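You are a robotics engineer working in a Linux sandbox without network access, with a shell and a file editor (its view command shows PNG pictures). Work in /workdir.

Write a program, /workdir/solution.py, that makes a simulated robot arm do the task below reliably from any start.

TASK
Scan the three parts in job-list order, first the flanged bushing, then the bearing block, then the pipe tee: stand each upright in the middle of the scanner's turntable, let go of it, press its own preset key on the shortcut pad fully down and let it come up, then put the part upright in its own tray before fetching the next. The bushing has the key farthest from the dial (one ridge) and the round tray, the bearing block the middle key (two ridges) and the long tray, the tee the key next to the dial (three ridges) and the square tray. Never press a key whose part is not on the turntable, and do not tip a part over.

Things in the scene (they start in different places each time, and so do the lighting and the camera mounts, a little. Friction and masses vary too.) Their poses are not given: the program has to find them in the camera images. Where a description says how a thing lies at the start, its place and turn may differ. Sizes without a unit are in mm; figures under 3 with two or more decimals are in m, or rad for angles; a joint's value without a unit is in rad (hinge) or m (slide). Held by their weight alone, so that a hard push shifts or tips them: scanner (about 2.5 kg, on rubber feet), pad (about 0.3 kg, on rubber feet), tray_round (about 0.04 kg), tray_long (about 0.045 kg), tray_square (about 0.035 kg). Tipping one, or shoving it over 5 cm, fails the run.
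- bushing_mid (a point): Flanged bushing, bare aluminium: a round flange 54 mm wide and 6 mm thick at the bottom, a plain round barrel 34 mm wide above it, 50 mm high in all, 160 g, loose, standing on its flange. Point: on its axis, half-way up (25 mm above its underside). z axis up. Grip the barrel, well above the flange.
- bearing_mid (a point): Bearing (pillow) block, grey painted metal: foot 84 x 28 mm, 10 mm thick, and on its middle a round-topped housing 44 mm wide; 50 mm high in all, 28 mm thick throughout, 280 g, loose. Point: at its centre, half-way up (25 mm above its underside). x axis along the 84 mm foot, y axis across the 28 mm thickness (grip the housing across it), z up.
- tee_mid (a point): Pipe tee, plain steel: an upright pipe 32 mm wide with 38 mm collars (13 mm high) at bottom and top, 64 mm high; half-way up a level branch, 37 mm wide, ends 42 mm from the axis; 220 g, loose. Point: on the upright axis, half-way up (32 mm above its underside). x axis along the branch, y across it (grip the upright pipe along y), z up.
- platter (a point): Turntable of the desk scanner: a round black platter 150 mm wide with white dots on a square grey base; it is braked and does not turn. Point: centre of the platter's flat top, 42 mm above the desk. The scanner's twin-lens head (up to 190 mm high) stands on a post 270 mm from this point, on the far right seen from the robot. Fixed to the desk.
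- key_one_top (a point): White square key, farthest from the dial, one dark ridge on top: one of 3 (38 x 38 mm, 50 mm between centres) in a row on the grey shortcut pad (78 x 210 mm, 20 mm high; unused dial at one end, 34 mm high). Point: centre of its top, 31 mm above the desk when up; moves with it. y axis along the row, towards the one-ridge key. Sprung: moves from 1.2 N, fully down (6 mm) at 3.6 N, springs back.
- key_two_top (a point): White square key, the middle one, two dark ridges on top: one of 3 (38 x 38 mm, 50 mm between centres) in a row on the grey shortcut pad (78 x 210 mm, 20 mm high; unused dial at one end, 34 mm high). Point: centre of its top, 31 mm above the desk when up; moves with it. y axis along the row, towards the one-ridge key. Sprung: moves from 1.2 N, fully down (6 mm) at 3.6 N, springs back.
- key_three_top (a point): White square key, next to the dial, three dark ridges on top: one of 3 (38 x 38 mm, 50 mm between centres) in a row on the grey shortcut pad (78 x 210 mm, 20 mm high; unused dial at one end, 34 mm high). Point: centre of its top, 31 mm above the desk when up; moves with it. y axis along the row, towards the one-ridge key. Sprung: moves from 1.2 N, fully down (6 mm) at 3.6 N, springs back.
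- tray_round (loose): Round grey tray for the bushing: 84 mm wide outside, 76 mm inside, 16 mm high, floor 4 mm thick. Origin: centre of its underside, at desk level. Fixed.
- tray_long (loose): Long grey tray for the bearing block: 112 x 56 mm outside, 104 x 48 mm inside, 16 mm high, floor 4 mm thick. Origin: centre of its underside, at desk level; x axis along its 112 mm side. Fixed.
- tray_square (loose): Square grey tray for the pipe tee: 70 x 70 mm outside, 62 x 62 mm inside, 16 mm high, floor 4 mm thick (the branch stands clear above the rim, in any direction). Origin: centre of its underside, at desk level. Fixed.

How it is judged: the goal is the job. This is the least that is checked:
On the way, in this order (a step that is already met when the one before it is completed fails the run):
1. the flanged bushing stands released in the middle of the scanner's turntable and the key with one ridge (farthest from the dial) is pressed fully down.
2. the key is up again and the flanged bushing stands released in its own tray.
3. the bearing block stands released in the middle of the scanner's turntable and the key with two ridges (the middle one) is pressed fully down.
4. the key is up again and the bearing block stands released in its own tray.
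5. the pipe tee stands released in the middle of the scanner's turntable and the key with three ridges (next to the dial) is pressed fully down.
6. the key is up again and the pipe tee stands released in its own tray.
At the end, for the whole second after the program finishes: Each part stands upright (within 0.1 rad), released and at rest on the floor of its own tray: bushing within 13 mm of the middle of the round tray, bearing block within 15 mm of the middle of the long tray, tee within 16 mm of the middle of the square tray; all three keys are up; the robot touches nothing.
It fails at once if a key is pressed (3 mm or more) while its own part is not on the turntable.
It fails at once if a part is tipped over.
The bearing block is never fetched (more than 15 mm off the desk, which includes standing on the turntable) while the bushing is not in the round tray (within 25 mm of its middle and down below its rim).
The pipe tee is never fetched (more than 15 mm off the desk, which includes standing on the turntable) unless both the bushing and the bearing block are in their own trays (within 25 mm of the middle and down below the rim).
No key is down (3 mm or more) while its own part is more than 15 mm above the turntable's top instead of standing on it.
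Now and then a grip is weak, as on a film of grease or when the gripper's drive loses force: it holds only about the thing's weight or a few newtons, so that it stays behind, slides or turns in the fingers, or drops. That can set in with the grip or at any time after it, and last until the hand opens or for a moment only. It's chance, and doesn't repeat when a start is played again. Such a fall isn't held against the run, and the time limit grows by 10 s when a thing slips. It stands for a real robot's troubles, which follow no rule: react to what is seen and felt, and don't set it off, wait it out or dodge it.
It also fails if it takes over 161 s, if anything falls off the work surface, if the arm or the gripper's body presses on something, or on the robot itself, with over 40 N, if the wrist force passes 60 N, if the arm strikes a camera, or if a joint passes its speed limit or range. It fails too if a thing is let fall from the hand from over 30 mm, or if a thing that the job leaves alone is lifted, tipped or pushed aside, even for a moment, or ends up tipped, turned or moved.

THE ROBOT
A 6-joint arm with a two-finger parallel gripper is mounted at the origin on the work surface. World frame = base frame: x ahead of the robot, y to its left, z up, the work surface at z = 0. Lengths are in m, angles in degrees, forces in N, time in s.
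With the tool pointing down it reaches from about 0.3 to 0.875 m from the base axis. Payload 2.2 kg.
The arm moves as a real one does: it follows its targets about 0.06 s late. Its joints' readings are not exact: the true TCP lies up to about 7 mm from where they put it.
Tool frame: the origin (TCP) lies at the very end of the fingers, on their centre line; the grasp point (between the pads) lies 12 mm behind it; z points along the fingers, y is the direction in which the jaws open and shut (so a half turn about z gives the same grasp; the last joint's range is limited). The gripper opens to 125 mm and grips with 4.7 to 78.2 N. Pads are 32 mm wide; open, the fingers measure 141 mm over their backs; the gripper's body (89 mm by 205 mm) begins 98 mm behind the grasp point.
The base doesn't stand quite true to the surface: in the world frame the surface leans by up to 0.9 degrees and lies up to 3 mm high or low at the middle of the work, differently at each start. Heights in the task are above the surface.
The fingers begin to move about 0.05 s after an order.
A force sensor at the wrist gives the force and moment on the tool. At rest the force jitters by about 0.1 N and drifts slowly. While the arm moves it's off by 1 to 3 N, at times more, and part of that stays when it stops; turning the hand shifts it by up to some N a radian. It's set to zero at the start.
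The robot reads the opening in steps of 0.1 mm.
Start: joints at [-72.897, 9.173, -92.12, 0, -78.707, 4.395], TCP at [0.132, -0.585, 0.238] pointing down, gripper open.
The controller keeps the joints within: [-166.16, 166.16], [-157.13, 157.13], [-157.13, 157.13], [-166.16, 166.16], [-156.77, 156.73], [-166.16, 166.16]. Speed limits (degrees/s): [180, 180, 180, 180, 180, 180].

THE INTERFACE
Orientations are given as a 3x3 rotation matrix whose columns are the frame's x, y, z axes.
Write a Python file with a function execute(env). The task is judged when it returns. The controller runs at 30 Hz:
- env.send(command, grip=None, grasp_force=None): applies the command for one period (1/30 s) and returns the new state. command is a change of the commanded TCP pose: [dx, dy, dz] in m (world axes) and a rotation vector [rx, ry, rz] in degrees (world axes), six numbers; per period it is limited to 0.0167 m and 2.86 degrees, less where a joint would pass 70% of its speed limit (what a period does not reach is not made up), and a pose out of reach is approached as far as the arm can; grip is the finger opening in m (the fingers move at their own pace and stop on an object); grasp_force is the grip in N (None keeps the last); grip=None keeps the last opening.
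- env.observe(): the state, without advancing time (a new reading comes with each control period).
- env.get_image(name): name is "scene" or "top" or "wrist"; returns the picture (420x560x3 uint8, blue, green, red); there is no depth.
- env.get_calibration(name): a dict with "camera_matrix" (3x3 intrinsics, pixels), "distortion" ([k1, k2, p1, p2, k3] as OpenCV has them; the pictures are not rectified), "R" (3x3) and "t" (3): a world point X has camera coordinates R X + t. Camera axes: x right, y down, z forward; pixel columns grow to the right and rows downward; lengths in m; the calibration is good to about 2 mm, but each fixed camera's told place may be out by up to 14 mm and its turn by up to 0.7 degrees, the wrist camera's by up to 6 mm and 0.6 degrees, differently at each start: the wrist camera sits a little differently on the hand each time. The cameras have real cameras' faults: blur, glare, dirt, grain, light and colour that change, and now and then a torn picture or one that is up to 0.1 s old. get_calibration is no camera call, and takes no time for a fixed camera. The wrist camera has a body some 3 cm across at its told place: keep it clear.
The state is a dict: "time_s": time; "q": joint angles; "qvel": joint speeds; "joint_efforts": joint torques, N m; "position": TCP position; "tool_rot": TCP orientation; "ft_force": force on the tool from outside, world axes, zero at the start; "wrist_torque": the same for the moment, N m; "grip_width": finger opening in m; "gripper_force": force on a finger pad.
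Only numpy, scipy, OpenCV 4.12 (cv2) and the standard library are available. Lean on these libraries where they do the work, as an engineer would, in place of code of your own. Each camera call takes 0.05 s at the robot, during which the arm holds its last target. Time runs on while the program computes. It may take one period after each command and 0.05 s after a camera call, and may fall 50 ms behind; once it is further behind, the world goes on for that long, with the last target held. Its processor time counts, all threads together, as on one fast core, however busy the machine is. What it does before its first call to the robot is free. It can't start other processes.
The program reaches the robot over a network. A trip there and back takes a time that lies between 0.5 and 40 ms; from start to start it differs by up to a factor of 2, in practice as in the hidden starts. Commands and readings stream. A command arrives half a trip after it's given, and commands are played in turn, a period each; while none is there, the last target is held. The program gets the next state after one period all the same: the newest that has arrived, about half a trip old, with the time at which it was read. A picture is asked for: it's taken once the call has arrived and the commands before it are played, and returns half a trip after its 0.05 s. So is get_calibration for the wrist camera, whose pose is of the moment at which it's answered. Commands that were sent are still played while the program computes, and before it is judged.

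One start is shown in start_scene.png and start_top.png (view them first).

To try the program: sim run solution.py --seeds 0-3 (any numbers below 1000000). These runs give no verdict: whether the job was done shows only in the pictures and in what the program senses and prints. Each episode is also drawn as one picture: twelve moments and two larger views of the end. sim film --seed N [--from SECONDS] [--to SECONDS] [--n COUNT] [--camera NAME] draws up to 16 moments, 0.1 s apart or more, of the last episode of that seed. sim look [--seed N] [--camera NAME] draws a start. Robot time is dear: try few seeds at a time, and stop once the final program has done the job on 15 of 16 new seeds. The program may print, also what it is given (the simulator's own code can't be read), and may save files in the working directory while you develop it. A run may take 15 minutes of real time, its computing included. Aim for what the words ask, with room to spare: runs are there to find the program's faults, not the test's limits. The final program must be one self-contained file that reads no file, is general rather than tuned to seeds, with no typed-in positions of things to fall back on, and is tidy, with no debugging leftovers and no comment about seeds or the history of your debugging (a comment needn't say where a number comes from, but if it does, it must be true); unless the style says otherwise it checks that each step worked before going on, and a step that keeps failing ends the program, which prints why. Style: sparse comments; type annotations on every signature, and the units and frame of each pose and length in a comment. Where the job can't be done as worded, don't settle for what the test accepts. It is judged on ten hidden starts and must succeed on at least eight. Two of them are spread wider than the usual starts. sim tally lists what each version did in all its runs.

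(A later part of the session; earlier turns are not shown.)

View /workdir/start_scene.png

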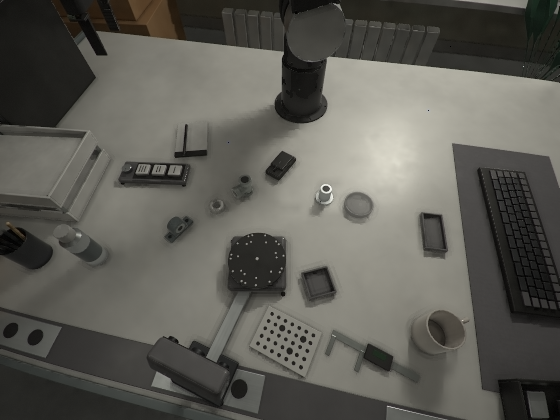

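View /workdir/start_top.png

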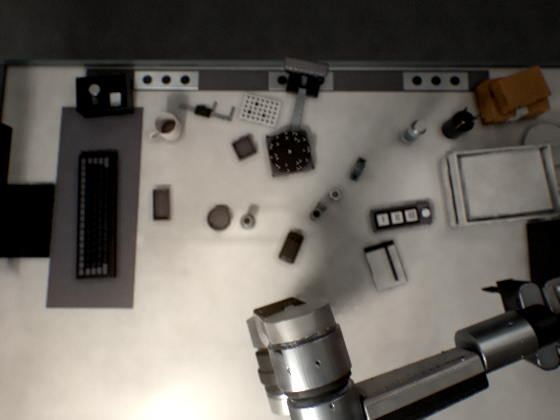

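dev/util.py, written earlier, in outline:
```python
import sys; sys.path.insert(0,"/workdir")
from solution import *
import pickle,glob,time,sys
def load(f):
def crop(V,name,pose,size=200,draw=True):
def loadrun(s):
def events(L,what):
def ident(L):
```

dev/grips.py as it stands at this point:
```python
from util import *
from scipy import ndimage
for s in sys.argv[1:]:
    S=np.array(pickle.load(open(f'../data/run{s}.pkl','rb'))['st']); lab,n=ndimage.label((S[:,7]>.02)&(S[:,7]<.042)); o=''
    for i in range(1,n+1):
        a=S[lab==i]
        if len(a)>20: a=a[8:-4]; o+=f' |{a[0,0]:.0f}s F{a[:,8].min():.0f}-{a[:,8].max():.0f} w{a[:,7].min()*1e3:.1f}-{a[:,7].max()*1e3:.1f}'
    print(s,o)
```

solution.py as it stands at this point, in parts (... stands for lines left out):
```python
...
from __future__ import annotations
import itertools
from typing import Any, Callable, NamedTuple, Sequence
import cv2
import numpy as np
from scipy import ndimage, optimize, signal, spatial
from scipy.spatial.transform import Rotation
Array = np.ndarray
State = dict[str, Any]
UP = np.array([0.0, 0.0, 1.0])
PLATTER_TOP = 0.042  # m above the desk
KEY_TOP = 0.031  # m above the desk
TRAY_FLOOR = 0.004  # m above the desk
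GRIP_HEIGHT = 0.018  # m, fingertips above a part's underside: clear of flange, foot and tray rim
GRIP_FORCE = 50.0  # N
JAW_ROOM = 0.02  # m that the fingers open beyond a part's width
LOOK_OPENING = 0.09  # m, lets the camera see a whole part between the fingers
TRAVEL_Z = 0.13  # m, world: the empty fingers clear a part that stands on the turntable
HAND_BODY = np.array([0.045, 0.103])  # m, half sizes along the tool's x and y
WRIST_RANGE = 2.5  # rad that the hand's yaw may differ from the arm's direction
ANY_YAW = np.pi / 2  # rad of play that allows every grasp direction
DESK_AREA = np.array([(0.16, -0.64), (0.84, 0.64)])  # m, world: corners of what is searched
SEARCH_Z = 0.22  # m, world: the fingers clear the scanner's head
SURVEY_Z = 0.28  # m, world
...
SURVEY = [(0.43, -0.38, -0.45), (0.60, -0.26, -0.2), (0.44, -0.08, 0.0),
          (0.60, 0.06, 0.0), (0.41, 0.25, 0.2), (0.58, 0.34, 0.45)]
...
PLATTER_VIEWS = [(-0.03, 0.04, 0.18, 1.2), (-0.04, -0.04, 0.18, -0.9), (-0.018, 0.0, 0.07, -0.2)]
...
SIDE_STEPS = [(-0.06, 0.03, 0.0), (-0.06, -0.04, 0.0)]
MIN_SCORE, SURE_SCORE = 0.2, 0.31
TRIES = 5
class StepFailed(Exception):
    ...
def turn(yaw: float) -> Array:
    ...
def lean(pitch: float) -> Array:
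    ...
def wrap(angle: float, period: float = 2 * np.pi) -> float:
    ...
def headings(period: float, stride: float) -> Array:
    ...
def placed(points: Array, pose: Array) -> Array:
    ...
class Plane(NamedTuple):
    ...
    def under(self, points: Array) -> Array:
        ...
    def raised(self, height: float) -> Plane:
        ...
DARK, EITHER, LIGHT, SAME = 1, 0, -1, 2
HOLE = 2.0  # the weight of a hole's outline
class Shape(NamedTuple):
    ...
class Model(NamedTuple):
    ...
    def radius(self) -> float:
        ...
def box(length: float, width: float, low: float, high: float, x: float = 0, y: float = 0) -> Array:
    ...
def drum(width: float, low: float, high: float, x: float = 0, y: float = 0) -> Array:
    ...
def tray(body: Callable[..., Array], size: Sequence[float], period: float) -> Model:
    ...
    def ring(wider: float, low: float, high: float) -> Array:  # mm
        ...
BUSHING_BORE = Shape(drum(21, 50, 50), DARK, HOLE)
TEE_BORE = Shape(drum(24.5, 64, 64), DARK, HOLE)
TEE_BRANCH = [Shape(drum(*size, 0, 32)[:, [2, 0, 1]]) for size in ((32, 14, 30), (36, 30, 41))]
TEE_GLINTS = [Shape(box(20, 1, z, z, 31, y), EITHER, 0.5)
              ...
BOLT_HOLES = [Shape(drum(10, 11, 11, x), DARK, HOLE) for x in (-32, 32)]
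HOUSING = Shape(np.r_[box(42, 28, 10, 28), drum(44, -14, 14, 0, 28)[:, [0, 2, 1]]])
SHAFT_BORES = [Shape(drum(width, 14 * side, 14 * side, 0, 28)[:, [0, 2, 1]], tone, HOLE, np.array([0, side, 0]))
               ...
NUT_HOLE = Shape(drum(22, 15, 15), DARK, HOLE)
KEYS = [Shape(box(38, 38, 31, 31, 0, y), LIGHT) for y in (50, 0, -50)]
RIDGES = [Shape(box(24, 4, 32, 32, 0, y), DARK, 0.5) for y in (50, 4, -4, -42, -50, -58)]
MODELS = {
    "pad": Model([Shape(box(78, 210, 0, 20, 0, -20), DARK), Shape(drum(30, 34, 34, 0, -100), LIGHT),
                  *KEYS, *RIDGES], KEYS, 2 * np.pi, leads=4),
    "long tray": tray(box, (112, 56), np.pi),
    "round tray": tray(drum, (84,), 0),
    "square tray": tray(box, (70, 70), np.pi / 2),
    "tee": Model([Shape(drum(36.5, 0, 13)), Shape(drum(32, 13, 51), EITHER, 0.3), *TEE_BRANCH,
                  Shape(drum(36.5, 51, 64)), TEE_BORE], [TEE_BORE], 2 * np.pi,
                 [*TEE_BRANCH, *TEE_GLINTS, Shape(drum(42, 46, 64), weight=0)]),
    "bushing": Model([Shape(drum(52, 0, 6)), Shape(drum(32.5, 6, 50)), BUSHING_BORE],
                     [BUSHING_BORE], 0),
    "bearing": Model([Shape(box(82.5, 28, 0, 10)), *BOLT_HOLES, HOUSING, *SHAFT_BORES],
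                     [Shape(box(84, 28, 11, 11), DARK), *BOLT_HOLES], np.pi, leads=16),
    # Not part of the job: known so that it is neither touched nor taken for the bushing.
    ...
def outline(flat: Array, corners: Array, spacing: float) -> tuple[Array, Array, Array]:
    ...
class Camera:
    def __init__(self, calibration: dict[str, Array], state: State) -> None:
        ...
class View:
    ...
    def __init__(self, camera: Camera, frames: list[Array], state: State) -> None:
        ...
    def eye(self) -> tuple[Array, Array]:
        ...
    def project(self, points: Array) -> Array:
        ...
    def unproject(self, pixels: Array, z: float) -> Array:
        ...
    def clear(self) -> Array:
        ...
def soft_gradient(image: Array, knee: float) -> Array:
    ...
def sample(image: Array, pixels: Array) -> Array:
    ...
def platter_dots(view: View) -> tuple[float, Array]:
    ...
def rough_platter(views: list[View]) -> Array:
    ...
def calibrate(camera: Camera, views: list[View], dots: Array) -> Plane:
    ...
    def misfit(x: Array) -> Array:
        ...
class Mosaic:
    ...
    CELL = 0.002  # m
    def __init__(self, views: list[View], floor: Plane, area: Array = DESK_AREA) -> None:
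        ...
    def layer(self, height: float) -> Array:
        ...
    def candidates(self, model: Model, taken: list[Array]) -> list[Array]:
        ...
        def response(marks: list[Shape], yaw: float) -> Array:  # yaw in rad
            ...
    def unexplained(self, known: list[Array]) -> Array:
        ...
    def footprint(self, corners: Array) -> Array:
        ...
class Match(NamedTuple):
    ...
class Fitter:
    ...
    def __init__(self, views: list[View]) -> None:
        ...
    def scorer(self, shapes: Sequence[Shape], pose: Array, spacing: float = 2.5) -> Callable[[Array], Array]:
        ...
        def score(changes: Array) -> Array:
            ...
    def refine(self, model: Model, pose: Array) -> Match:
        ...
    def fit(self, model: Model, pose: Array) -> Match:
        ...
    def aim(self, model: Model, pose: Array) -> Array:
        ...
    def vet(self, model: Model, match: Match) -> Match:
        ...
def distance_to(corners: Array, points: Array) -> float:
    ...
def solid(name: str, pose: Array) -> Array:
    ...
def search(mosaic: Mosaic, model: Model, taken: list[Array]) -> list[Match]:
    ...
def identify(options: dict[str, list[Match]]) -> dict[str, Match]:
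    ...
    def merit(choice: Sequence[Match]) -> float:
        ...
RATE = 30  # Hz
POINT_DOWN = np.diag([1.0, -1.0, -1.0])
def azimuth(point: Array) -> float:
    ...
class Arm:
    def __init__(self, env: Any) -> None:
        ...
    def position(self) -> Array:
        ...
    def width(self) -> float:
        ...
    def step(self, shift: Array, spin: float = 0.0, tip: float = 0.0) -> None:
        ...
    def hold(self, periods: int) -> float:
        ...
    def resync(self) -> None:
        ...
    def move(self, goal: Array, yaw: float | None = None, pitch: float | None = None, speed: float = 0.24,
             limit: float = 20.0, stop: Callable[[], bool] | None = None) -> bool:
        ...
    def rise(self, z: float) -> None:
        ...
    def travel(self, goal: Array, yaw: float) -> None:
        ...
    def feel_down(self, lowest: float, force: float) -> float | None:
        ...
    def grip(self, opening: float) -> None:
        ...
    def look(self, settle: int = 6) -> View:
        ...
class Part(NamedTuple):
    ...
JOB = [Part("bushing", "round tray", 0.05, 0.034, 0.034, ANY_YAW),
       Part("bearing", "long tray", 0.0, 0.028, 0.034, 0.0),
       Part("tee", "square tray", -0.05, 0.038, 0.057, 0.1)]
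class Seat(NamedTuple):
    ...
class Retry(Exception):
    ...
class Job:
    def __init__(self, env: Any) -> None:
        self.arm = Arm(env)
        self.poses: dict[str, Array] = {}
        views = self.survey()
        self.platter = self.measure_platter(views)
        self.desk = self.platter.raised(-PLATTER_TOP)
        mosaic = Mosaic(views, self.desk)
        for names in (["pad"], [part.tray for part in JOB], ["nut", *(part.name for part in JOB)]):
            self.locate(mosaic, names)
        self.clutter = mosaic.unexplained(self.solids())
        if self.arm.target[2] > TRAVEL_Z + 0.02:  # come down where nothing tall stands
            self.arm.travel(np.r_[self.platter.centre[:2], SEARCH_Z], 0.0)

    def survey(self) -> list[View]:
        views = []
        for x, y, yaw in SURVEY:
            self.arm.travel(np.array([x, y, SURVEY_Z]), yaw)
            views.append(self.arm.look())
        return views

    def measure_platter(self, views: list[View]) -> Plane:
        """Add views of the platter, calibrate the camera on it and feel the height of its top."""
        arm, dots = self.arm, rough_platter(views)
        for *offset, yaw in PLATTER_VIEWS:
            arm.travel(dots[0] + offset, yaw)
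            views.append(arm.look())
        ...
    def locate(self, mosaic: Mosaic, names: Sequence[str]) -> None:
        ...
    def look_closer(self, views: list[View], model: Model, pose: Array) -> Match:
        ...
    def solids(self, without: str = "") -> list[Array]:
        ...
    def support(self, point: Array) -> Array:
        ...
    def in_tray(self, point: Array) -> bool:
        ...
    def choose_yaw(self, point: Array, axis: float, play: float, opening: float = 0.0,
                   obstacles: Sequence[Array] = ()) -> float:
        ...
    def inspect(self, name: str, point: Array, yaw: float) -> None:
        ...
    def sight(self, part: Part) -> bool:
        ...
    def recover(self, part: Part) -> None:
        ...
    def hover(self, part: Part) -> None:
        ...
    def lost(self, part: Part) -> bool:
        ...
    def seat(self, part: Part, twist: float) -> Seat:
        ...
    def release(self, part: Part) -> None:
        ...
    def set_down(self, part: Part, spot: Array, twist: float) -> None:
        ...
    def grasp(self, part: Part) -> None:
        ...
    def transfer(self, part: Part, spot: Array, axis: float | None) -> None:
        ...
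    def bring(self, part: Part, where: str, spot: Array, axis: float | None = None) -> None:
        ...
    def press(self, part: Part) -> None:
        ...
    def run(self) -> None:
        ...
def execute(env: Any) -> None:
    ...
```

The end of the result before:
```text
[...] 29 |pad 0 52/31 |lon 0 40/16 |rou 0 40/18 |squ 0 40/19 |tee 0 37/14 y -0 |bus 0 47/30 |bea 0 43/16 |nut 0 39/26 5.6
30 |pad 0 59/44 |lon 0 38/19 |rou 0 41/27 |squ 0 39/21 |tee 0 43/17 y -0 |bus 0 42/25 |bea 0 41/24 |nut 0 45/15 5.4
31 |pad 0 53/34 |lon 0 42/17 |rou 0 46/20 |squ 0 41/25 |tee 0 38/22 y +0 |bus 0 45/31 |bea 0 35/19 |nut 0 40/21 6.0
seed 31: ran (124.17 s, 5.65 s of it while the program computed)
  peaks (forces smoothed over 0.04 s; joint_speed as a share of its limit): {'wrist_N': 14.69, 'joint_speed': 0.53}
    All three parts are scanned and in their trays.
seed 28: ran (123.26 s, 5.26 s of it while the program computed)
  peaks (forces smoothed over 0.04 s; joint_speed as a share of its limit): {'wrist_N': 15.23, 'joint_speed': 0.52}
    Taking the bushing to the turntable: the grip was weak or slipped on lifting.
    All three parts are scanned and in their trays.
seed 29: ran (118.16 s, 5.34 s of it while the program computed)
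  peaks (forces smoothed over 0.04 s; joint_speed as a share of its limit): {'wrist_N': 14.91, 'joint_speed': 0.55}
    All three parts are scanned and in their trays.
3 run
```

```bash
cd /workdir; sed -n 1,470p solution.py
```

```bash
cd /workdir/dev; wc -l ../solution.py; awk 'length>110{print FILENAME": "FNR": "length}' ../solution.py; cat > audit.py <<'E'
from util import *
import re
for s in sys.argv[1:]:
    L=pickle.load(open(f'../data/run{s}.pkl','rb')); S=np.array(L['st']); P=ident(L); o=f'{s}'
    c,_=eval(next(events(L,'measure_pl'))[1].split('->')[1]); P0=dict(P)
    for p in JOB:
        g=list(events(L,f'seat({p.name}'))
        if not g: continue
        st=L['views'][g[0][0]][1]; f=box(32,1000*(p.width+JAW_ROOM)+16,0,0); f=np.r_[f,f*[0,1,1]]@st['tool_rot'].T+st['position']; del P[p.name]
        d={n:distance_to(solid(n,q),f) for n,q in P.items()}; d['platter']=distance_to(drum(150,0,0)+np.array(c)/1e3,f); n=min(d,key=d.get); o+=f' |{n[:5]} {d[n]*1e3:.0f}'
    F=S[:,4:7]-ndimage.median_filter(S[:,4:7],(121,1)); free=np.ones(len(S),bool)
    for _,e in events(L,'feel_down'):
        a,b=map(float,re.match(r'\s*([\d.]+)-\s*([\d.]+)',e).groups()); free&=(S[:,0]<a)|(S[:,0]>b+.9)
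    m=np.linalg.norm(F,axis=1)*free; i=m.argmax(); o+=f' | free-move F {m[i]:.1f}N @{S[i,0]:.1f}s z{S[i,3]*1e3:.0f}'
    z=[float(e.split()[-1].replace('None','nan')) for _,e in events(L,'feel_down') if ' 1.0000)' in e or ' 5.0000)' in e]; o+=f' | key {(-np.diff(z)[::2]*1e3).round(1)}'
    E=L['ev']; o+=' | off '+' '.join('%.0f'%np.linalg.norm(np.array(eval(E[k-1].split('@')[1]))[:2]-eval(re.search(r'\[.*?\]',e)[0])[:2]) for k,e in enumerate(E) if 'transfer(' in e and '@' in E[k-1])
    print(o)
E
python3 audit.py 16 17 18 19 $(seq 24 31)
```

```text
"""Scan three parts on a turntable and put each into its own tray.

Units and frames: lengths are in m, angles in rad, forces in N and times in s, in the world
(robot base) frame, unless a comment says otherwise. A pose is [x, y, z, yaw]: the centre of an
upright thing's underside and the heading of its x axis. The hand always points down; its yaw is
the heading of the tool's x axis. Pixels are (column, row).
"""
from __future__ import annotations

import itertools
from typing import Any, Callable, NamedTuple, Sequence

import cv2
import numpy as np
from scipy import ndimage, optimize, signal, spatial
from scipy.spatial.transform import Rotation

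Array = np.ndarray
State = dict[str, Any]

UP = np.array([0.0, 0.0, 1.0])
PLATTER_TOP = 0.042  # m above the desk
KEY_TOP = 0.031  # m above the desk
TRAY_FLOOR = 0.004  # m above the desk
GRIP_HEIGHT = 0.018  # m, fingertips above a part's underside: clear of flange, foot and tray rim
GRIP_FORCE = 50.0  # N
JAW_ROOM = 0.02  # m that the fingers open beyond a part's width
LOOK_OPENING = 0.09  # m, lets the camera see a whole part between the fingers
TRAVEL_Z = 0.13  # m, world: the empty fingers clear a part that stands on the turntable
HAND_BODY = np.array([0.045, 0.103])  # m, half sizes along the tool's x and y
WRIST_RANGE = 2.5  # rad that the hand's yaw may differ from the arm's direction
ANY_YAW = np.pi / 2  # rad of play that allows every grasp direction
DESK_AREA = np.array([(0.16, -0.64), (0.84, 0.64)])  # m, world: corners of what is searched
SEARCH_Z = 0.22  # m, world: the fingers clear the scanner's head
SURVEY_Z = 0.28  # m, world
# TCP x, y (m, world) and yaw (rad) of pictures that together cover the reachable desk
SURVEY = [(0.43, -0.38, -0.45), (0.60, -0.26, -0.2), (0.44, -0.08, 0.0),
          (0.60, 0.06, 0.0), (0.41, 0.25, 0.2), (0.58, 0.34, 0.45)]
# TCP offset from the platter's centre (m, world axes) and yaw (rad) of the calibration pictures
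PLATTER_VIEWS = [(-0.03, 0.04, 0.18, 1.2), (-0.04, -0.04, 0.18, -0.9), (-0.018, 0.0, 0.07, -0.2)]
# TCP offsets (m, axes of the hand's yaw) that bring a part out from behind dirt on the lens
SIDE_STEPS = [(-0.06, 0.03, 0.0), (-0.06, -0.04, 0.0)]
MIN_SCORE, SURE_SCORE = 0.2, 0.31
TRIES = 5


class StepFailed(Exception):
    """A step that cannot be completed."""


def turn(yaw: float) -> Array:
    """Rotation by yaw (rad) about world z."""
    c, s = np.cos(yaw), np.sin(yaw)
    return np.array([[c, -s, 0.0], [s, c, 0.0], [0.0, 0.0, 1.0]])


def lean(pitch: float) -> Array:
    """Rotation by pitch (rad) about y."""
    return Rotation.from_rotvec([0, pitch, 0]).as_matrix()


def wrap(angle: float, period: float = 2 * np.pi) -> float:
    """The equivalent angle (rad) nearest to zero."""
    return (angle + period / 2) % period - period / 2


def headings(period: float, stride: float) -> Array:
    """Yaws (rad) from zero that cover the period."""
    return np.arange(max(round(period / stride), 1)) * stride


def placed(points: Array, pose: Array) -> Array:
    """Points (m) taken from the frame of a pose to the world frame."""
    return points @ turn(pose[3]).T + pose[:3]


class Plane(NamedTuple):
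    centre: Array  # m, world
    slope: Array  # dz/dx and dz/dy, world

    def under(self, points: Array) -> Array:
        """The plane's points (m, world) at the x and y of the given ones."""
        z = self.centre[2] + (points[..., :2] - self.centre[:2]) @ self.slope
        return np.concatenate([points[..., :2], z[..., None]], axis=-1)

    def raised(self, height: float) -> Plane:
        """The parallel plane that lies `height` (m) higher."""
        return Plane(self.centre + height * UP, self.slope)


# ---------------------------------------------------------------- shapes of the things

DARK, EITHER, LIGHT, SAME = 1, 0, -1, 2
HOLE = 2.0  # the weight of a hole's outline


class Shape(NamedTuple):
    corners: Array  # m, the thing's frame; the shape is their convex hull
    tone: int = EITHER  # compared with what surrounds it
    weight: float = 1.0
    facing: Array | None = None  # unit normal, the thing's frame, if it is seen from one side only


class Model(NamedTuple):
    shapes: list[Shape]  # later ones hide earlier ones
    marks: list[Shape]  # flat and at one height: what the coarse search looks for
    period: float  # rad of yaw after which it looks the same, 0 if round
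    pointer: Sequence[Shape] = ()  # shows the yaw where the marks are round
    leads: int = 6  # how many places from the coarse search are fitted

    @property
    def radius(self) -> float:
        """How far (m) it reaches from its origin."""
        return max(np.abs(shape.corners[:, :2]).max() for shape in self.shapes)


def box(length: float, width: float, low: float, high: float, x: float = 0, y: float = 0) -> Array:
    """Corners (m) of a box given in mm, in the thing's frame."""
    sides = (x - length / 2, x + length / 2), (y - width / 2, y + width / 2), {low, high}
    return np.array(list(itertools.product(*sides))) / 1000


def drum(width: float, low: float, high: float, x: float = 0, y: float = 0) -> Array:
    """Rim points (m) of an upright cylinder given in mm, in the thing's frame."""
    return np.array([(x + width / 2 * np.cos(a), y + width / 2 * np.sin(a), z)
                     for a in np.arange(24) * np.pi / 12 for z in {low, high}]) / 1000


def tray(body: Callable[..., Array], size: Sequence[float], period: float) -> Model:
    """A tray of the given outer size (mm) with 4 mm walls; period in rad."""
    def ring(wider: float, low: float, high: float) -> Array:  # mm
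        return body(*np.add(size, wider), low, high)

    # The walls' inner faces show as a dark line between the lighter rim and floor.
    shapes = [Shape(ring(3, 0, 16), DARK), Shape(ring(-9, 16, 16), DARK), Shape(ring(-18, 6, 6), LIGHT),
              Shape(ring(-40, 4, 4), SAME, 0.7), Shape(ring(-51, 4, 4), SAME, 0.7)]
    return Model(shapes, [Shape(ring(2, 11, 11), DARK), Shape(ring(-18, 11, 11), LIGHT)], period)


# Sizes are those of the visible outlines. The pad's origin lies under its middle key.
BUSHING_BORE = Shape(drum(21, 50, 50), DARK, HOLE)
TEE_BORE = Shape(drum(24.5, 64, 64), DARK, HOLE)
TEE_BRANCH = [Shape(drum(*size, 0, 32)[:, [2, 0, 1]]) for size in ((32, 14, 30), (36, 30, 41))]
TEE_GLINTS = [Shape(box(20, 1, z, z, 31, y), EITHER, 0.5)
              for y, z in ((-12, 44), (-6, 48), (0, 49), (6, 48), (12, 44))]
BOLT_HOLES = [Shape(drum(10, 11, 11, x), DARK, HOLE) for x in (-32, 32)]
HOUSING = Shape(np.r_[box(42, 28, 10, 28), drum(44, -14, 14, 0, 28)[:, [0, 2, 1]]])
SHAFT_BORES = [Shape(drum(width, 14 * side, 14 * side, 0, 28)[:, [0, 2, 1]], tone, HOLE, np.array([0, side, 0]))
               for side in (-1, 1) for width, tone in ((25, LIGHT), (11, DARK))]
NUT_HOLE = Shape(drum(22, 15, 15), DARK, HOLE)
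KEYS = [Shape(box(38, 38, 31, 31, 0, y), LIGHT) for y in (50, 0, -50)]
RIDGES = [Shape(box(24, 4, 32, 32, 0, y), DARK, 0.5) for y in (50, 4, -4, -42, -50, -58)]
MODELS = {
    "pad": Model([Shape(box(78, 210, 0, 20, 0, -20), DARK), Shape(drum(30, 34, 34, 0, -100), LIGHT),
                  *KEYS, *RIDGES], KEYS, 2 * np.pi, leads=4),
    "long tray": tray(box, (112, 56), np.pi),
    "round tray": tray(drum, (84,), 0),
    "square tray": tray(box, (70, 70), np.pi / 2),
    "tee": Model([Shape(drum(36.5, 0, 13)), Shape(drum(32, 13, 51), EITHER, 0.3), *TEE_BRANCH,
                  Shape(drum(36.5, 51, 64)), TEE_BORE], [TEE_BORE], 2 * np.pi,
                 [*TEE_BRANCH, *TEE_GLINTS, Shape(drum(42, 46, 64), weight=0)]),
    "bushing": Model([Shape(drum(52, 0, 6)), Shape(drum(32.5, 6, 50)), BUSHING_BORE],
                     [BUSHING_BORE], 0),
    "bearing": Model([Shape(box(82.5, 28, 0, 10)), *BOLT_HOLES, HOUSING, *SHAFT_BORES],
                     [Shape(box(84, 28, 11, 11), DARK), *BOLT_HOLES], np.pi, leads=16),
    # Not part of the job: known so that it is neither touched nor taken for the bushing.
    "nut": Model([Shape(drum(41, 0, 15)), NUT_HOLE], [NUT_HOLE], 0),
}


def outline(flat: Array, corners: Array, spacing: float) -> tuple[Array, Array, Array]:
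    """Evenly spaced points on the outline of corners whose 2D images are `flat`.

    Returns the points (as the corners), their outward 2D normals and the outline's half-planes;
    these and the spacing are in the unit of `flat`.
    """
    order = cv2.convexHull(flat.astype(np.float32), returnPoints=False).ravel()
    after = np.roll(order, -1)
    sides = flat[after] - flat[order]
    lengths = np.linalg.norm(sides, axis=1)
    normals = sides[:, ::-1] * [1, -1] / lengths[:, None]
    ends = np.cumsum(lengths)
    along = np.arange(spacing / 2, ends[-1], spacing)
    side = np.searchsorted(ends, along)
    rest = ((ends[side] - along) / lengths[side])[:, None]
    points = corners[order[side]] * rest + corners[after[side]] * (1 - rest)
    return points, normals[side], np.c_[normals, (normals * flat[order]).sum(1)]


# ---------------------------------------------------------------- the wrist camera

class Camera:
    def __init__(self, calibration: dict[str, Array], state: State) -> None:
        self.matrix = np.asarray(calibration["camera_matrix"])  # pixels
        self.distortion = np.asarray(calibration["distortion"])
        to_tool, to_world = state["tool_rot"].T, np.asarray(calibration["R"]).T
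        self.rot = to_tool @ to_world  # tool frame
        self.pos = to_tool @ (-to_world @ calibration["t"] - state["position"])  # m, tool frame


class View:
    """A wrist picture and the hand's pose when it was taken."""

    def __init__(self, camera: Camera, frames: list[Array], state: State) -> None:
        self.camera = camera
        self.tcp, self.tool, self.opening = state["position"], state["tool_rot"], state["grip_width"]
        grey = np.sort([cv2.cvtColor(frame, cv2.COLOR_BGR2GRAY) for frame in frames], axis=0)
        log = np.log(cv2.medianBlur(grey[len(frames) // 2], 3) + np.float32(8))
        black, desk = np.percentile(log[::4, ::4], (8, 60))
        self.log = log * float(np.clip(1.2 / (desk - black + 1e-3), 1, 2.5))  # makes up for glare
        self.edges = soft_gradient(cv2.GaussianBlur(self.log, (0, 0), 0.8), 0.04)

    def eye(self) -> tuple[Array, Array]:
        """The camera's orientation and position (m), world frame."""
        return self.tool @ self.camera.rot, self.tcp + self.tool @ self.camera.pos

    def project(self, points: Array) -> Array:
        """Pixels of world points (m)."""
        rot, eye = self.eye()
        local = (points - eye) @ rot
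        flat = local[..., :2] / np.maximum(local[..., 2:], 0.01)
        r2 = np.minimum(flat[..., :1] ** 2 + flat[..., 1:] ** 2, 2)
        k, matrix = self.camera.distortion, self.camera.matrix
        return flat * (1 + r2 * (k[0] + r2 * k[1])) * matrix.diagonal()[:2] + matrix[:2, 2]

    def unproject(self, pixels: Array, z: float) -> Array:
        """World points (m) at height z (m, world) that are seen at the pixels."""
        rot, eye = self.eye()
        flat = cv2.undistortPoints(pixels[:, None], self.camera.matrix, self.camera.distortion)
        rays = np.c_[flat[:, 0], np.ones(len(flat))] @ rot.T
        return eye + rays * (z - eye[2]) / rays[:, 2:]

    def clear(self) -> Array:
        """1 at the pixels that the hand does not hide, else 0."""
        half = self.opening * 500  # mm; the boxes are in the tool frame
        solids = [box(80, 230, -125, -110, -19)]
        solids += [np.r_[box(36, 13, 2, 2, 0, s * (half + 4)), box(40, 30, -110, -110, 0, s * (half + 12))]
                   for s in (-1, 1)]
        mask = np.zeros(self.log.shape, np.float32)
        mask[3:-3, 3:-3] = 1
        for solid in solids:
            pixels = self.project(solid @ self.tool.T + self.tcp).astype(np.int32)
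            cv2.fillConvexPoly(mask, cv2.convexHull(pixels), 0)
        return mask


def soft_gradient(image: Array, knee: float) -> Array:
    """Gradient vectors whose length levels off at 1 above `knee` (per pixel)."""
    dx, dy = (cv2.Sobel(image, cv2.CV_32F, *order, scale=1 / 8) for order in ((1, 0), (0, 1)))
    size = cv2.magnitude(dx, dy) + knee
    return cv2.merge([dx / size, dy / size])


def sample(image: Array, pixels: Array) -> Array:
    return cv2.remap(image, pixels.astype(np.float32), None, cv2.INTER_LINEAR)


def platter_dots(view: View) -> tuple[float, Array]:
    """Strength and pixels of the best ring of white dots about a centre dot, the centre first."""
    sigma = 0.002 * view.camera.matrix[0, 0] / (view.eye()[1][2] - PLATTER_TOP)  # pixels
    smooth = cv2.GaussianBlur(view.log, (0, 0), 0.8 * sigma)
    xx, yy, xy = (cv2.Sobel(smooth, cv2.CV_32F, *order) / 4 for order in ((2, 0), (0, 2), (1, 1)))
    peak = -(xx + yy) / 2
    blob = (peak - np.hypot((xx - yy) / 2, xy)) * sigma ** 2 * view.clear()
    row, col = np.nonzero((blob == cv2.dilate(blob, np.ones((5, 5)))) & (blob > 0.04))
    if len(row) == 0:
        return 0.0, np.zeros((1, 2))
    before = np.c_[peak[row, col - 1], peak[row - 1, col]]
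    after = np.c_[peak[row, col + 1], peak[row + 1, col]]
    bend = np.minimum(before + after - 2 * peak[row, col, None], -1e-9)
    pixels = np.c_[col, row] + np.clip((before - after) / (2 * bend), -1, 1)
    points = view.unproject(pixels, PLATTER_TOP)
    gaps = spatial.distance.cdist(points, points)  # m
    ring = (gaps > 0.044) & (gaps < 0.072)
    strength = (ring - 2 * ((gaps > 0) & (gaps < 0.04))) @ blob[row, col]
    centre = strength.argmax()
    return float(strength[centre]), np.r_[pixels[[centre]], pixels[ring[centre]]]


def rough_platter(views: list[View]) -> Array:
    """The platter's dots (m, world), the centre first, from the view that shows them best."""
    (_, pixels), view = max(((platter_dots(v), v) for v in views), key=lambda found: found[0][0])
    if len(pixels) < 14:
        raise StepFailed("the turntable was not found")
    return view.unproject(pixels, PLATTER_TOP)


def calibrate(camera: Camera, views: list[View], dots: Array) -> Plane:
    """Bundle-adjust the camera's mount on the dots (m, world); returns the platter's top."""
    pattern = spatial.cKDTree(dots - dots[0])
    seen = []
    for view in views:
        pixels = platter_dots(view)[1]
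        points = view.unproject(pixels, PLATTER_TOP)
        miss, index = pattern.query(points - points[0])
        good = miss < 0.004
        if np.linalg.norm(points[0] - dots[0]) < 0.03 and good.sum() >= max(10, 0.6 * len(good)):
            seen.append((view, index[good], pixels[good]))
    if len(seen) < 3:
        raise StepFailed("too few views of the turntable's dots to calibrate the wrist camera")
    rot, pos = camera.rot, camera.pos

    def misfit(x: Array) -> Array:
        # x: mount turn (rad) and shift (m), tool frame; platter height (m), slope; dot shifts (m)
        camera.rot = Rotation.from_rotvec(x[:3]).as_matrix() @ rot
        camera.pos = pos + [x[3], x[4], 0]
        moved = dots + np.c_[x[8:].reshape(-1, 2), x[5] + pattern.data[:, :2] @ x[6:8]]
        errors = [(view.project(moved[index]) - pixels).ravel() for view, index, pixels in seen]
        return np.concatenate([*errors, x[:3] / 0.01, x[3:5] / 0.006, x[6:8] / 0.03])

    best = optimize.least_squares(misfit, np.zeros(8 + 2 * len(dots)), loss="soft_l1",
                                  x_scale=0.001, max_nfev=20).x
    if np.median(np.abs(misfit(best))) > 1.5:
        raise StepFailed("the wrist camera's calibration does not fit the pictures")
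    return Plane(dots[0] + best[[8, 9, 5]], best[6:8])


# ---------------------------------------------------------------- finding things

class Mosaic:
    """The views' edges, averaged on level planes: only what lies in a plane stays sharp."""

    CELL = 0.002  # m

    def __init__(self, views: list[View], floor: Plane, area: Array = DESK_AREA) -> None:
        self.views, self.floor = views, floor
        self.area = area  # m, world: the lowest and the highest x and y
        self.masks = [cv2.erode(view.clear(), np.ones((7, 7))) for view in views]
        self.grid = np.dstack(np.meshgrid(*(np.arange(a, b, self.CELL) for a, b in zip(*self.area))))
        self.layers: dict[float, Array] = {}

    def layer(self, height: float) -> Array:
        """Mean edge vectors (world axes) at a height (m) above the floor."""
        if height not in self.layers:
            points = self.floor.raised(height).under(self.grid)
            total, count = np.float32(0), np.float32(0.3)
            for view, mask in zip(self.views, self.masks):
                pixels = view.project(points)
                seen = sample(mask, pixels)[..., None]
                total = total + soft_gradient(sample(view.log, pixels), 0.08) * seen
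                count = count + seen
            self.layers[height] = cv2.GaussianBlur(total / count, (0, 0), 0.7)
        return self.layers[height]

    def candidates(self, model: Model, taken: list[Array]) -> list[Array]:
        """The poses that best match the model's marks, outside the taken footprints (m, world)."""
        layer = cv2.split(self.layer(model.marks[0].corners[0, 2]))
        yaws = headings(0 if model.pointer else min(model.period, np.pi), np.pi / 20)
        reach = int(max(np.linalg.norm(m.corners[:, :2], axis=1).max() for m in model.marks) / self.CELL) + 2
        holes = [mark for mark in model.marks if mark.weight == HOLE]

        def response(marks: list[Shape], yaw: float) -> Array:  # yaw in rad
            kernel = np.zeros((2 * reach + 1, 2 * reach + 1, 2), np.float32)
            for mark in marks:
                cells = (mark.corners @ turn(yaw).T)[:, :2] / self.CELL + reach
                points, normals, _ = outline(cells, cells, 0.25)
                np.add.at(kernel, tuple(np.rint(points).astype(int).T[::-1]), normals * mark.tone)
            return np.maximum(sum(cv2.filter2D(a, -1, b) for a, b in zip(layer, cv2.split(kernel))), 0)

        scores = [response(model.marks, yaw) * (response(holes, yaw) if holes else 1) for yaw in yaws]
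        best = np.max(scores, axis=0)
        for corners in taken:
            cv2.fillConvexPoly(best, self.footprint(corners), 0)
        poses = []
        for _ in range(model.leads):
            col, row = cv2.minMaxLoc(best)[3]
            yaw = yaws[int(np.argmax([score[row, col] for score in scores]))]
            poses.append(np.r_[self.floor.under(self.grid[row, col]), yaw])
            cv2.circle(best, (col, row), min(reach, 18), 0, -1)
        return poses

    def unexplained(self, known: list[Array]) -> Array:
        """World x and y (m) of the edges that lie well outside the known footprints (m, world)."""
        busy = (np.linalg.norm(self.layer(0.015), axis=2) > 0.3).astype(np.uint8)
        for corners in known:
            cv2.fillConvexPoly(busy, self.footprint(corners), 0)
            cv2.polylines(busy, [self.footprint(corners)], True, 0, 24)
        return self.grid[::2, ::2][busy[::2, ::2] > 0]

    def footprint(self, corners: Array) -> Array:
        """The polygon (cells) that corners (m, world) cover."""
        return cv2.convexHull(((corners[:, :2] - self.area[0]) / self.CELL).astype(np.int32))


class Match(NamedTuple):
    score: float  # 0: no edges where the model has them, 1: strong edges everywhere
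    pose: Array


class Fitter:
    """Fits a model's pose to the edges in several views at once."""

    def __init__(self, views: list[View]) -> None:
        self.views = [(view, view.clear()) for view in views]

    def scorer(self, shapes: Sequence[Shape], pose: Array, spacing: float = 2.5) -> Callable[[Array], Array]:
        """A function that scores rows of small changes (m, rad) of the pose; spacing in pixels."""
        terms = []
        for view, mask in self.views:
            if np.any(np.abs(view.project(pose[:3]) - view.camera.matrix[:2, 2]) > (310, 240)):
                continue
            rows = np.zeros((0, 9))  # world point, pixel, normal, tone, weight
            to_eye = (view.eye()[1] - pose[:3]) @ turn(pose[3])  # m, the thing's frame
            for shape in shapes:
                if shape.facing is not None and shape.facing @ to_eye < 0.25 * np.linalg.norm(to_eye):
                    continue
                corners = placed(shape.corners, pose)
                points, normals, planes = outline(view.project(corners), corners, spacing)
                shown = (rows[:, 3:5] @ planes[:, :2].T - planes[:, 2]).max(1) > 0
                traits = np.tile([shape.tone, shape.weight], (len(points), 1))
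                rows = np.vstack([rows[shown], np.hstack([points, view.project(points), normals, traits])])
            rows = rows[sample(mask, rows[None, :, 3:5])[0] > 0.99]
            if len(rows):
                moves = [*np.eye(3), np.cross(UP, rows[:, :3] - pose[:3])]
                slopes = [(view.project(rows[:, :3] + 1e-4 * m) - rows[:, 3:5]).ravel() / 1e-4 for m in moves]
                terms.append((view, rows, np.array(slopes)))

        def score(changes: Array) -> Array:
            total, weight = np.zeros(len(changes)), 30.0  # the head start discounts mere glimpses
            for view, rows, slopes in terms:
                edge = sample(view.edges, rows[:, 3:5] + (changes @ slopes).reshape(len(changes), -1, 2))
                across = edge[..., 0] * rows[:, 5] + edge[..., 1] * rows[:, 6]
                along = edge[..., 0] * rows[:, 6] - edge[..., 1] * rows[:, 5]
                fit = np.where(rows[:, 7] == EITHER, np.abs(across), across * rows[:, 7])
                fit = np.maximum(fit, 0) - 0.7 * np.abs(along)
                total += np.where(rows[:, 7] == SAME, 0.5 - 2 * np.hypot(across, along), fit) @ rows[:, 8]
                weight += rows[:, 8].sum()
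            return total / weight

        return score

    def refine(self, model: Model, pose: Array) -> Match:
        """Climb from a pose to the best one nearby."""
        turns = np.array([0, -1, 1]) / model.radius if model.period and not model.pointer else (0,)  # rad/m
        pattern = np.array(list(itertools.product((0, -1, 1), (0, -1, 1), (0,), turns)))
        for steps in ((0.003, 0.002, 0.002, 0.001), (0.001, 0.001, 0.0005, 0.0003)):  # m
            score, change = self.scorer(model.shapes, pose), np.zeros(4)
            for step in steps:
                values = score(change + pattern * step)
                change = change + pattern[values.argmax()] * step
            pose = pose + change
        return Match(float(values.max()), pose)

    def fit(self, model: Model, pose: Array) -> Match:
        """Fit a thing that stands within 14 mm of a pose, trying the yaws that its marks leave open."""
        shifts = np.arange(-7, 8) * 0.002  # m
        turns = np.arange(-4, 5) * 0.08 if model.period and not model.pointer else (0,)  # rad
        changes = np.array(list(itertools.product(shifts, shifts, (0,), turns)))
        pose = pose + changes[self.scorer(model.shapes, pose, 150 * model.radius)(changes).argmax()]
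        if model.pointer:
            return self.refine(model, self.aim(model, self.refine(model, pose).pose))
        starts = [pose + [0, 0, 0, yaw] for yaw in headings(model.period, np.pi)]
        return max((self.refine(model, start) for start in starts), key=lambda match: match.score)

    def aim(self, model: Model, pose: Array) -> Array:
        """The pose turned so that the model's pointer fits best."""
        stride, still = np.pi / 18, np.zeros((1, 4))  # rad; no change of pose
        yaws = headings(model.period, stride)
        scores = [self.scorer(model.pointer, np.r_[pose[:3], yaw])(still)[0] for yaw in yaws]
        fine = signal.resample(ndimage.gaussian_filter1d(scores, 0.8, mode="wrap"), 5 * len(yaws))
        return np.r_[pose[:3], fine.argmax() * stride / 5]

    def vet(self, model: Model, match: Match) -> Match:
        """Rescore a thing that has holes, so that it needs both these and its outline to do well."""
        if all(shape.weight != HOLE for shape in model.shapes):
            return match
        product = 1.0
        for holes in (True, False):
            shapes = [s if (s.weight == HOLE) == holes else s._replace(weight=0) for s in model.shapes]
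            product *= max(self.scorer(shapes, match.pose)(np.zeros((1, 4)))[0], 0)
```

```text
958 ../solution.py
../solution.py: 148: 112
../solution.py: 796: 111
../solution.py: 829: 114
../solution.py: 877: 111
16 |nut 52 |round 65 |pad 82 | free-move F 5.1N @60.5s z58 | key [5.8 5.5 5.7] | off 1 2 1 1 1 1
17 |pad 56 |pad 69 |round 68 | free-move F 2.8N @12.1s z227 | key [5.2 5.8 5.5] | off 1 1 1 1 1 1
18 |long  26 |nut 38 |long  14 | free-move F 5.0N @91.5s z18 | key [5.8 5.8 5.8] | off 1 2 1 2 0 2
19 |pad 61 |platt 61 |platt 80 | free-move F 5.4N @93.0s z57 | key [5.8 5.9 5.6] | off 1 1 1 1 1 1
24 |beari 48 |platt 18 |pad 17 | free-move F 3.3N @70.2s z17 | key [5.9 5.9 5.7] | off 1 1 1 1 1 0
25 |pad 32 |pad 49 |squar 71 | free-move F 3.0N @25.8s z130 | key [5.4 5.9 5.4] | off 3 1 2 2 1 2
26 |pad 47 |nut 21 |squar 30 | free-move F 5.4N @94.2s z54 | key [5.9 5.9 5.9] | off 2 1 0 0 1 1
27 |pad 29 |squar 23 |pad 46 | free-move F 7.2N @64.8s z18 | key [5.6 5.7 5.4] | off 1 2 1 0 1 1
28 |platt 38 |pad 37 |nut 79 | free-move F 2.8N @82.5s z130 | key [5.6 5.6 5.7] | off 0 1 1 0 1 1
29 |tee 25 |platt 67 |round 58 | free-move F 6.9N @78.9s z58 | key [5.9 5.5 5.4] | off 1 0 1 0 1 0
30 |tee 24 |nut 10 |platt 58 | free-move F 2.8N @62.2s z18 | key [5.7 6.  5.5] | off 0 1 1 2 1 1
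31 |nut 21 |long  81 |pad 65 | free-move F 13.6N @94.7s z15 | key [5.8 5.9 5.5] | off 1 1 1 2 0 0
```

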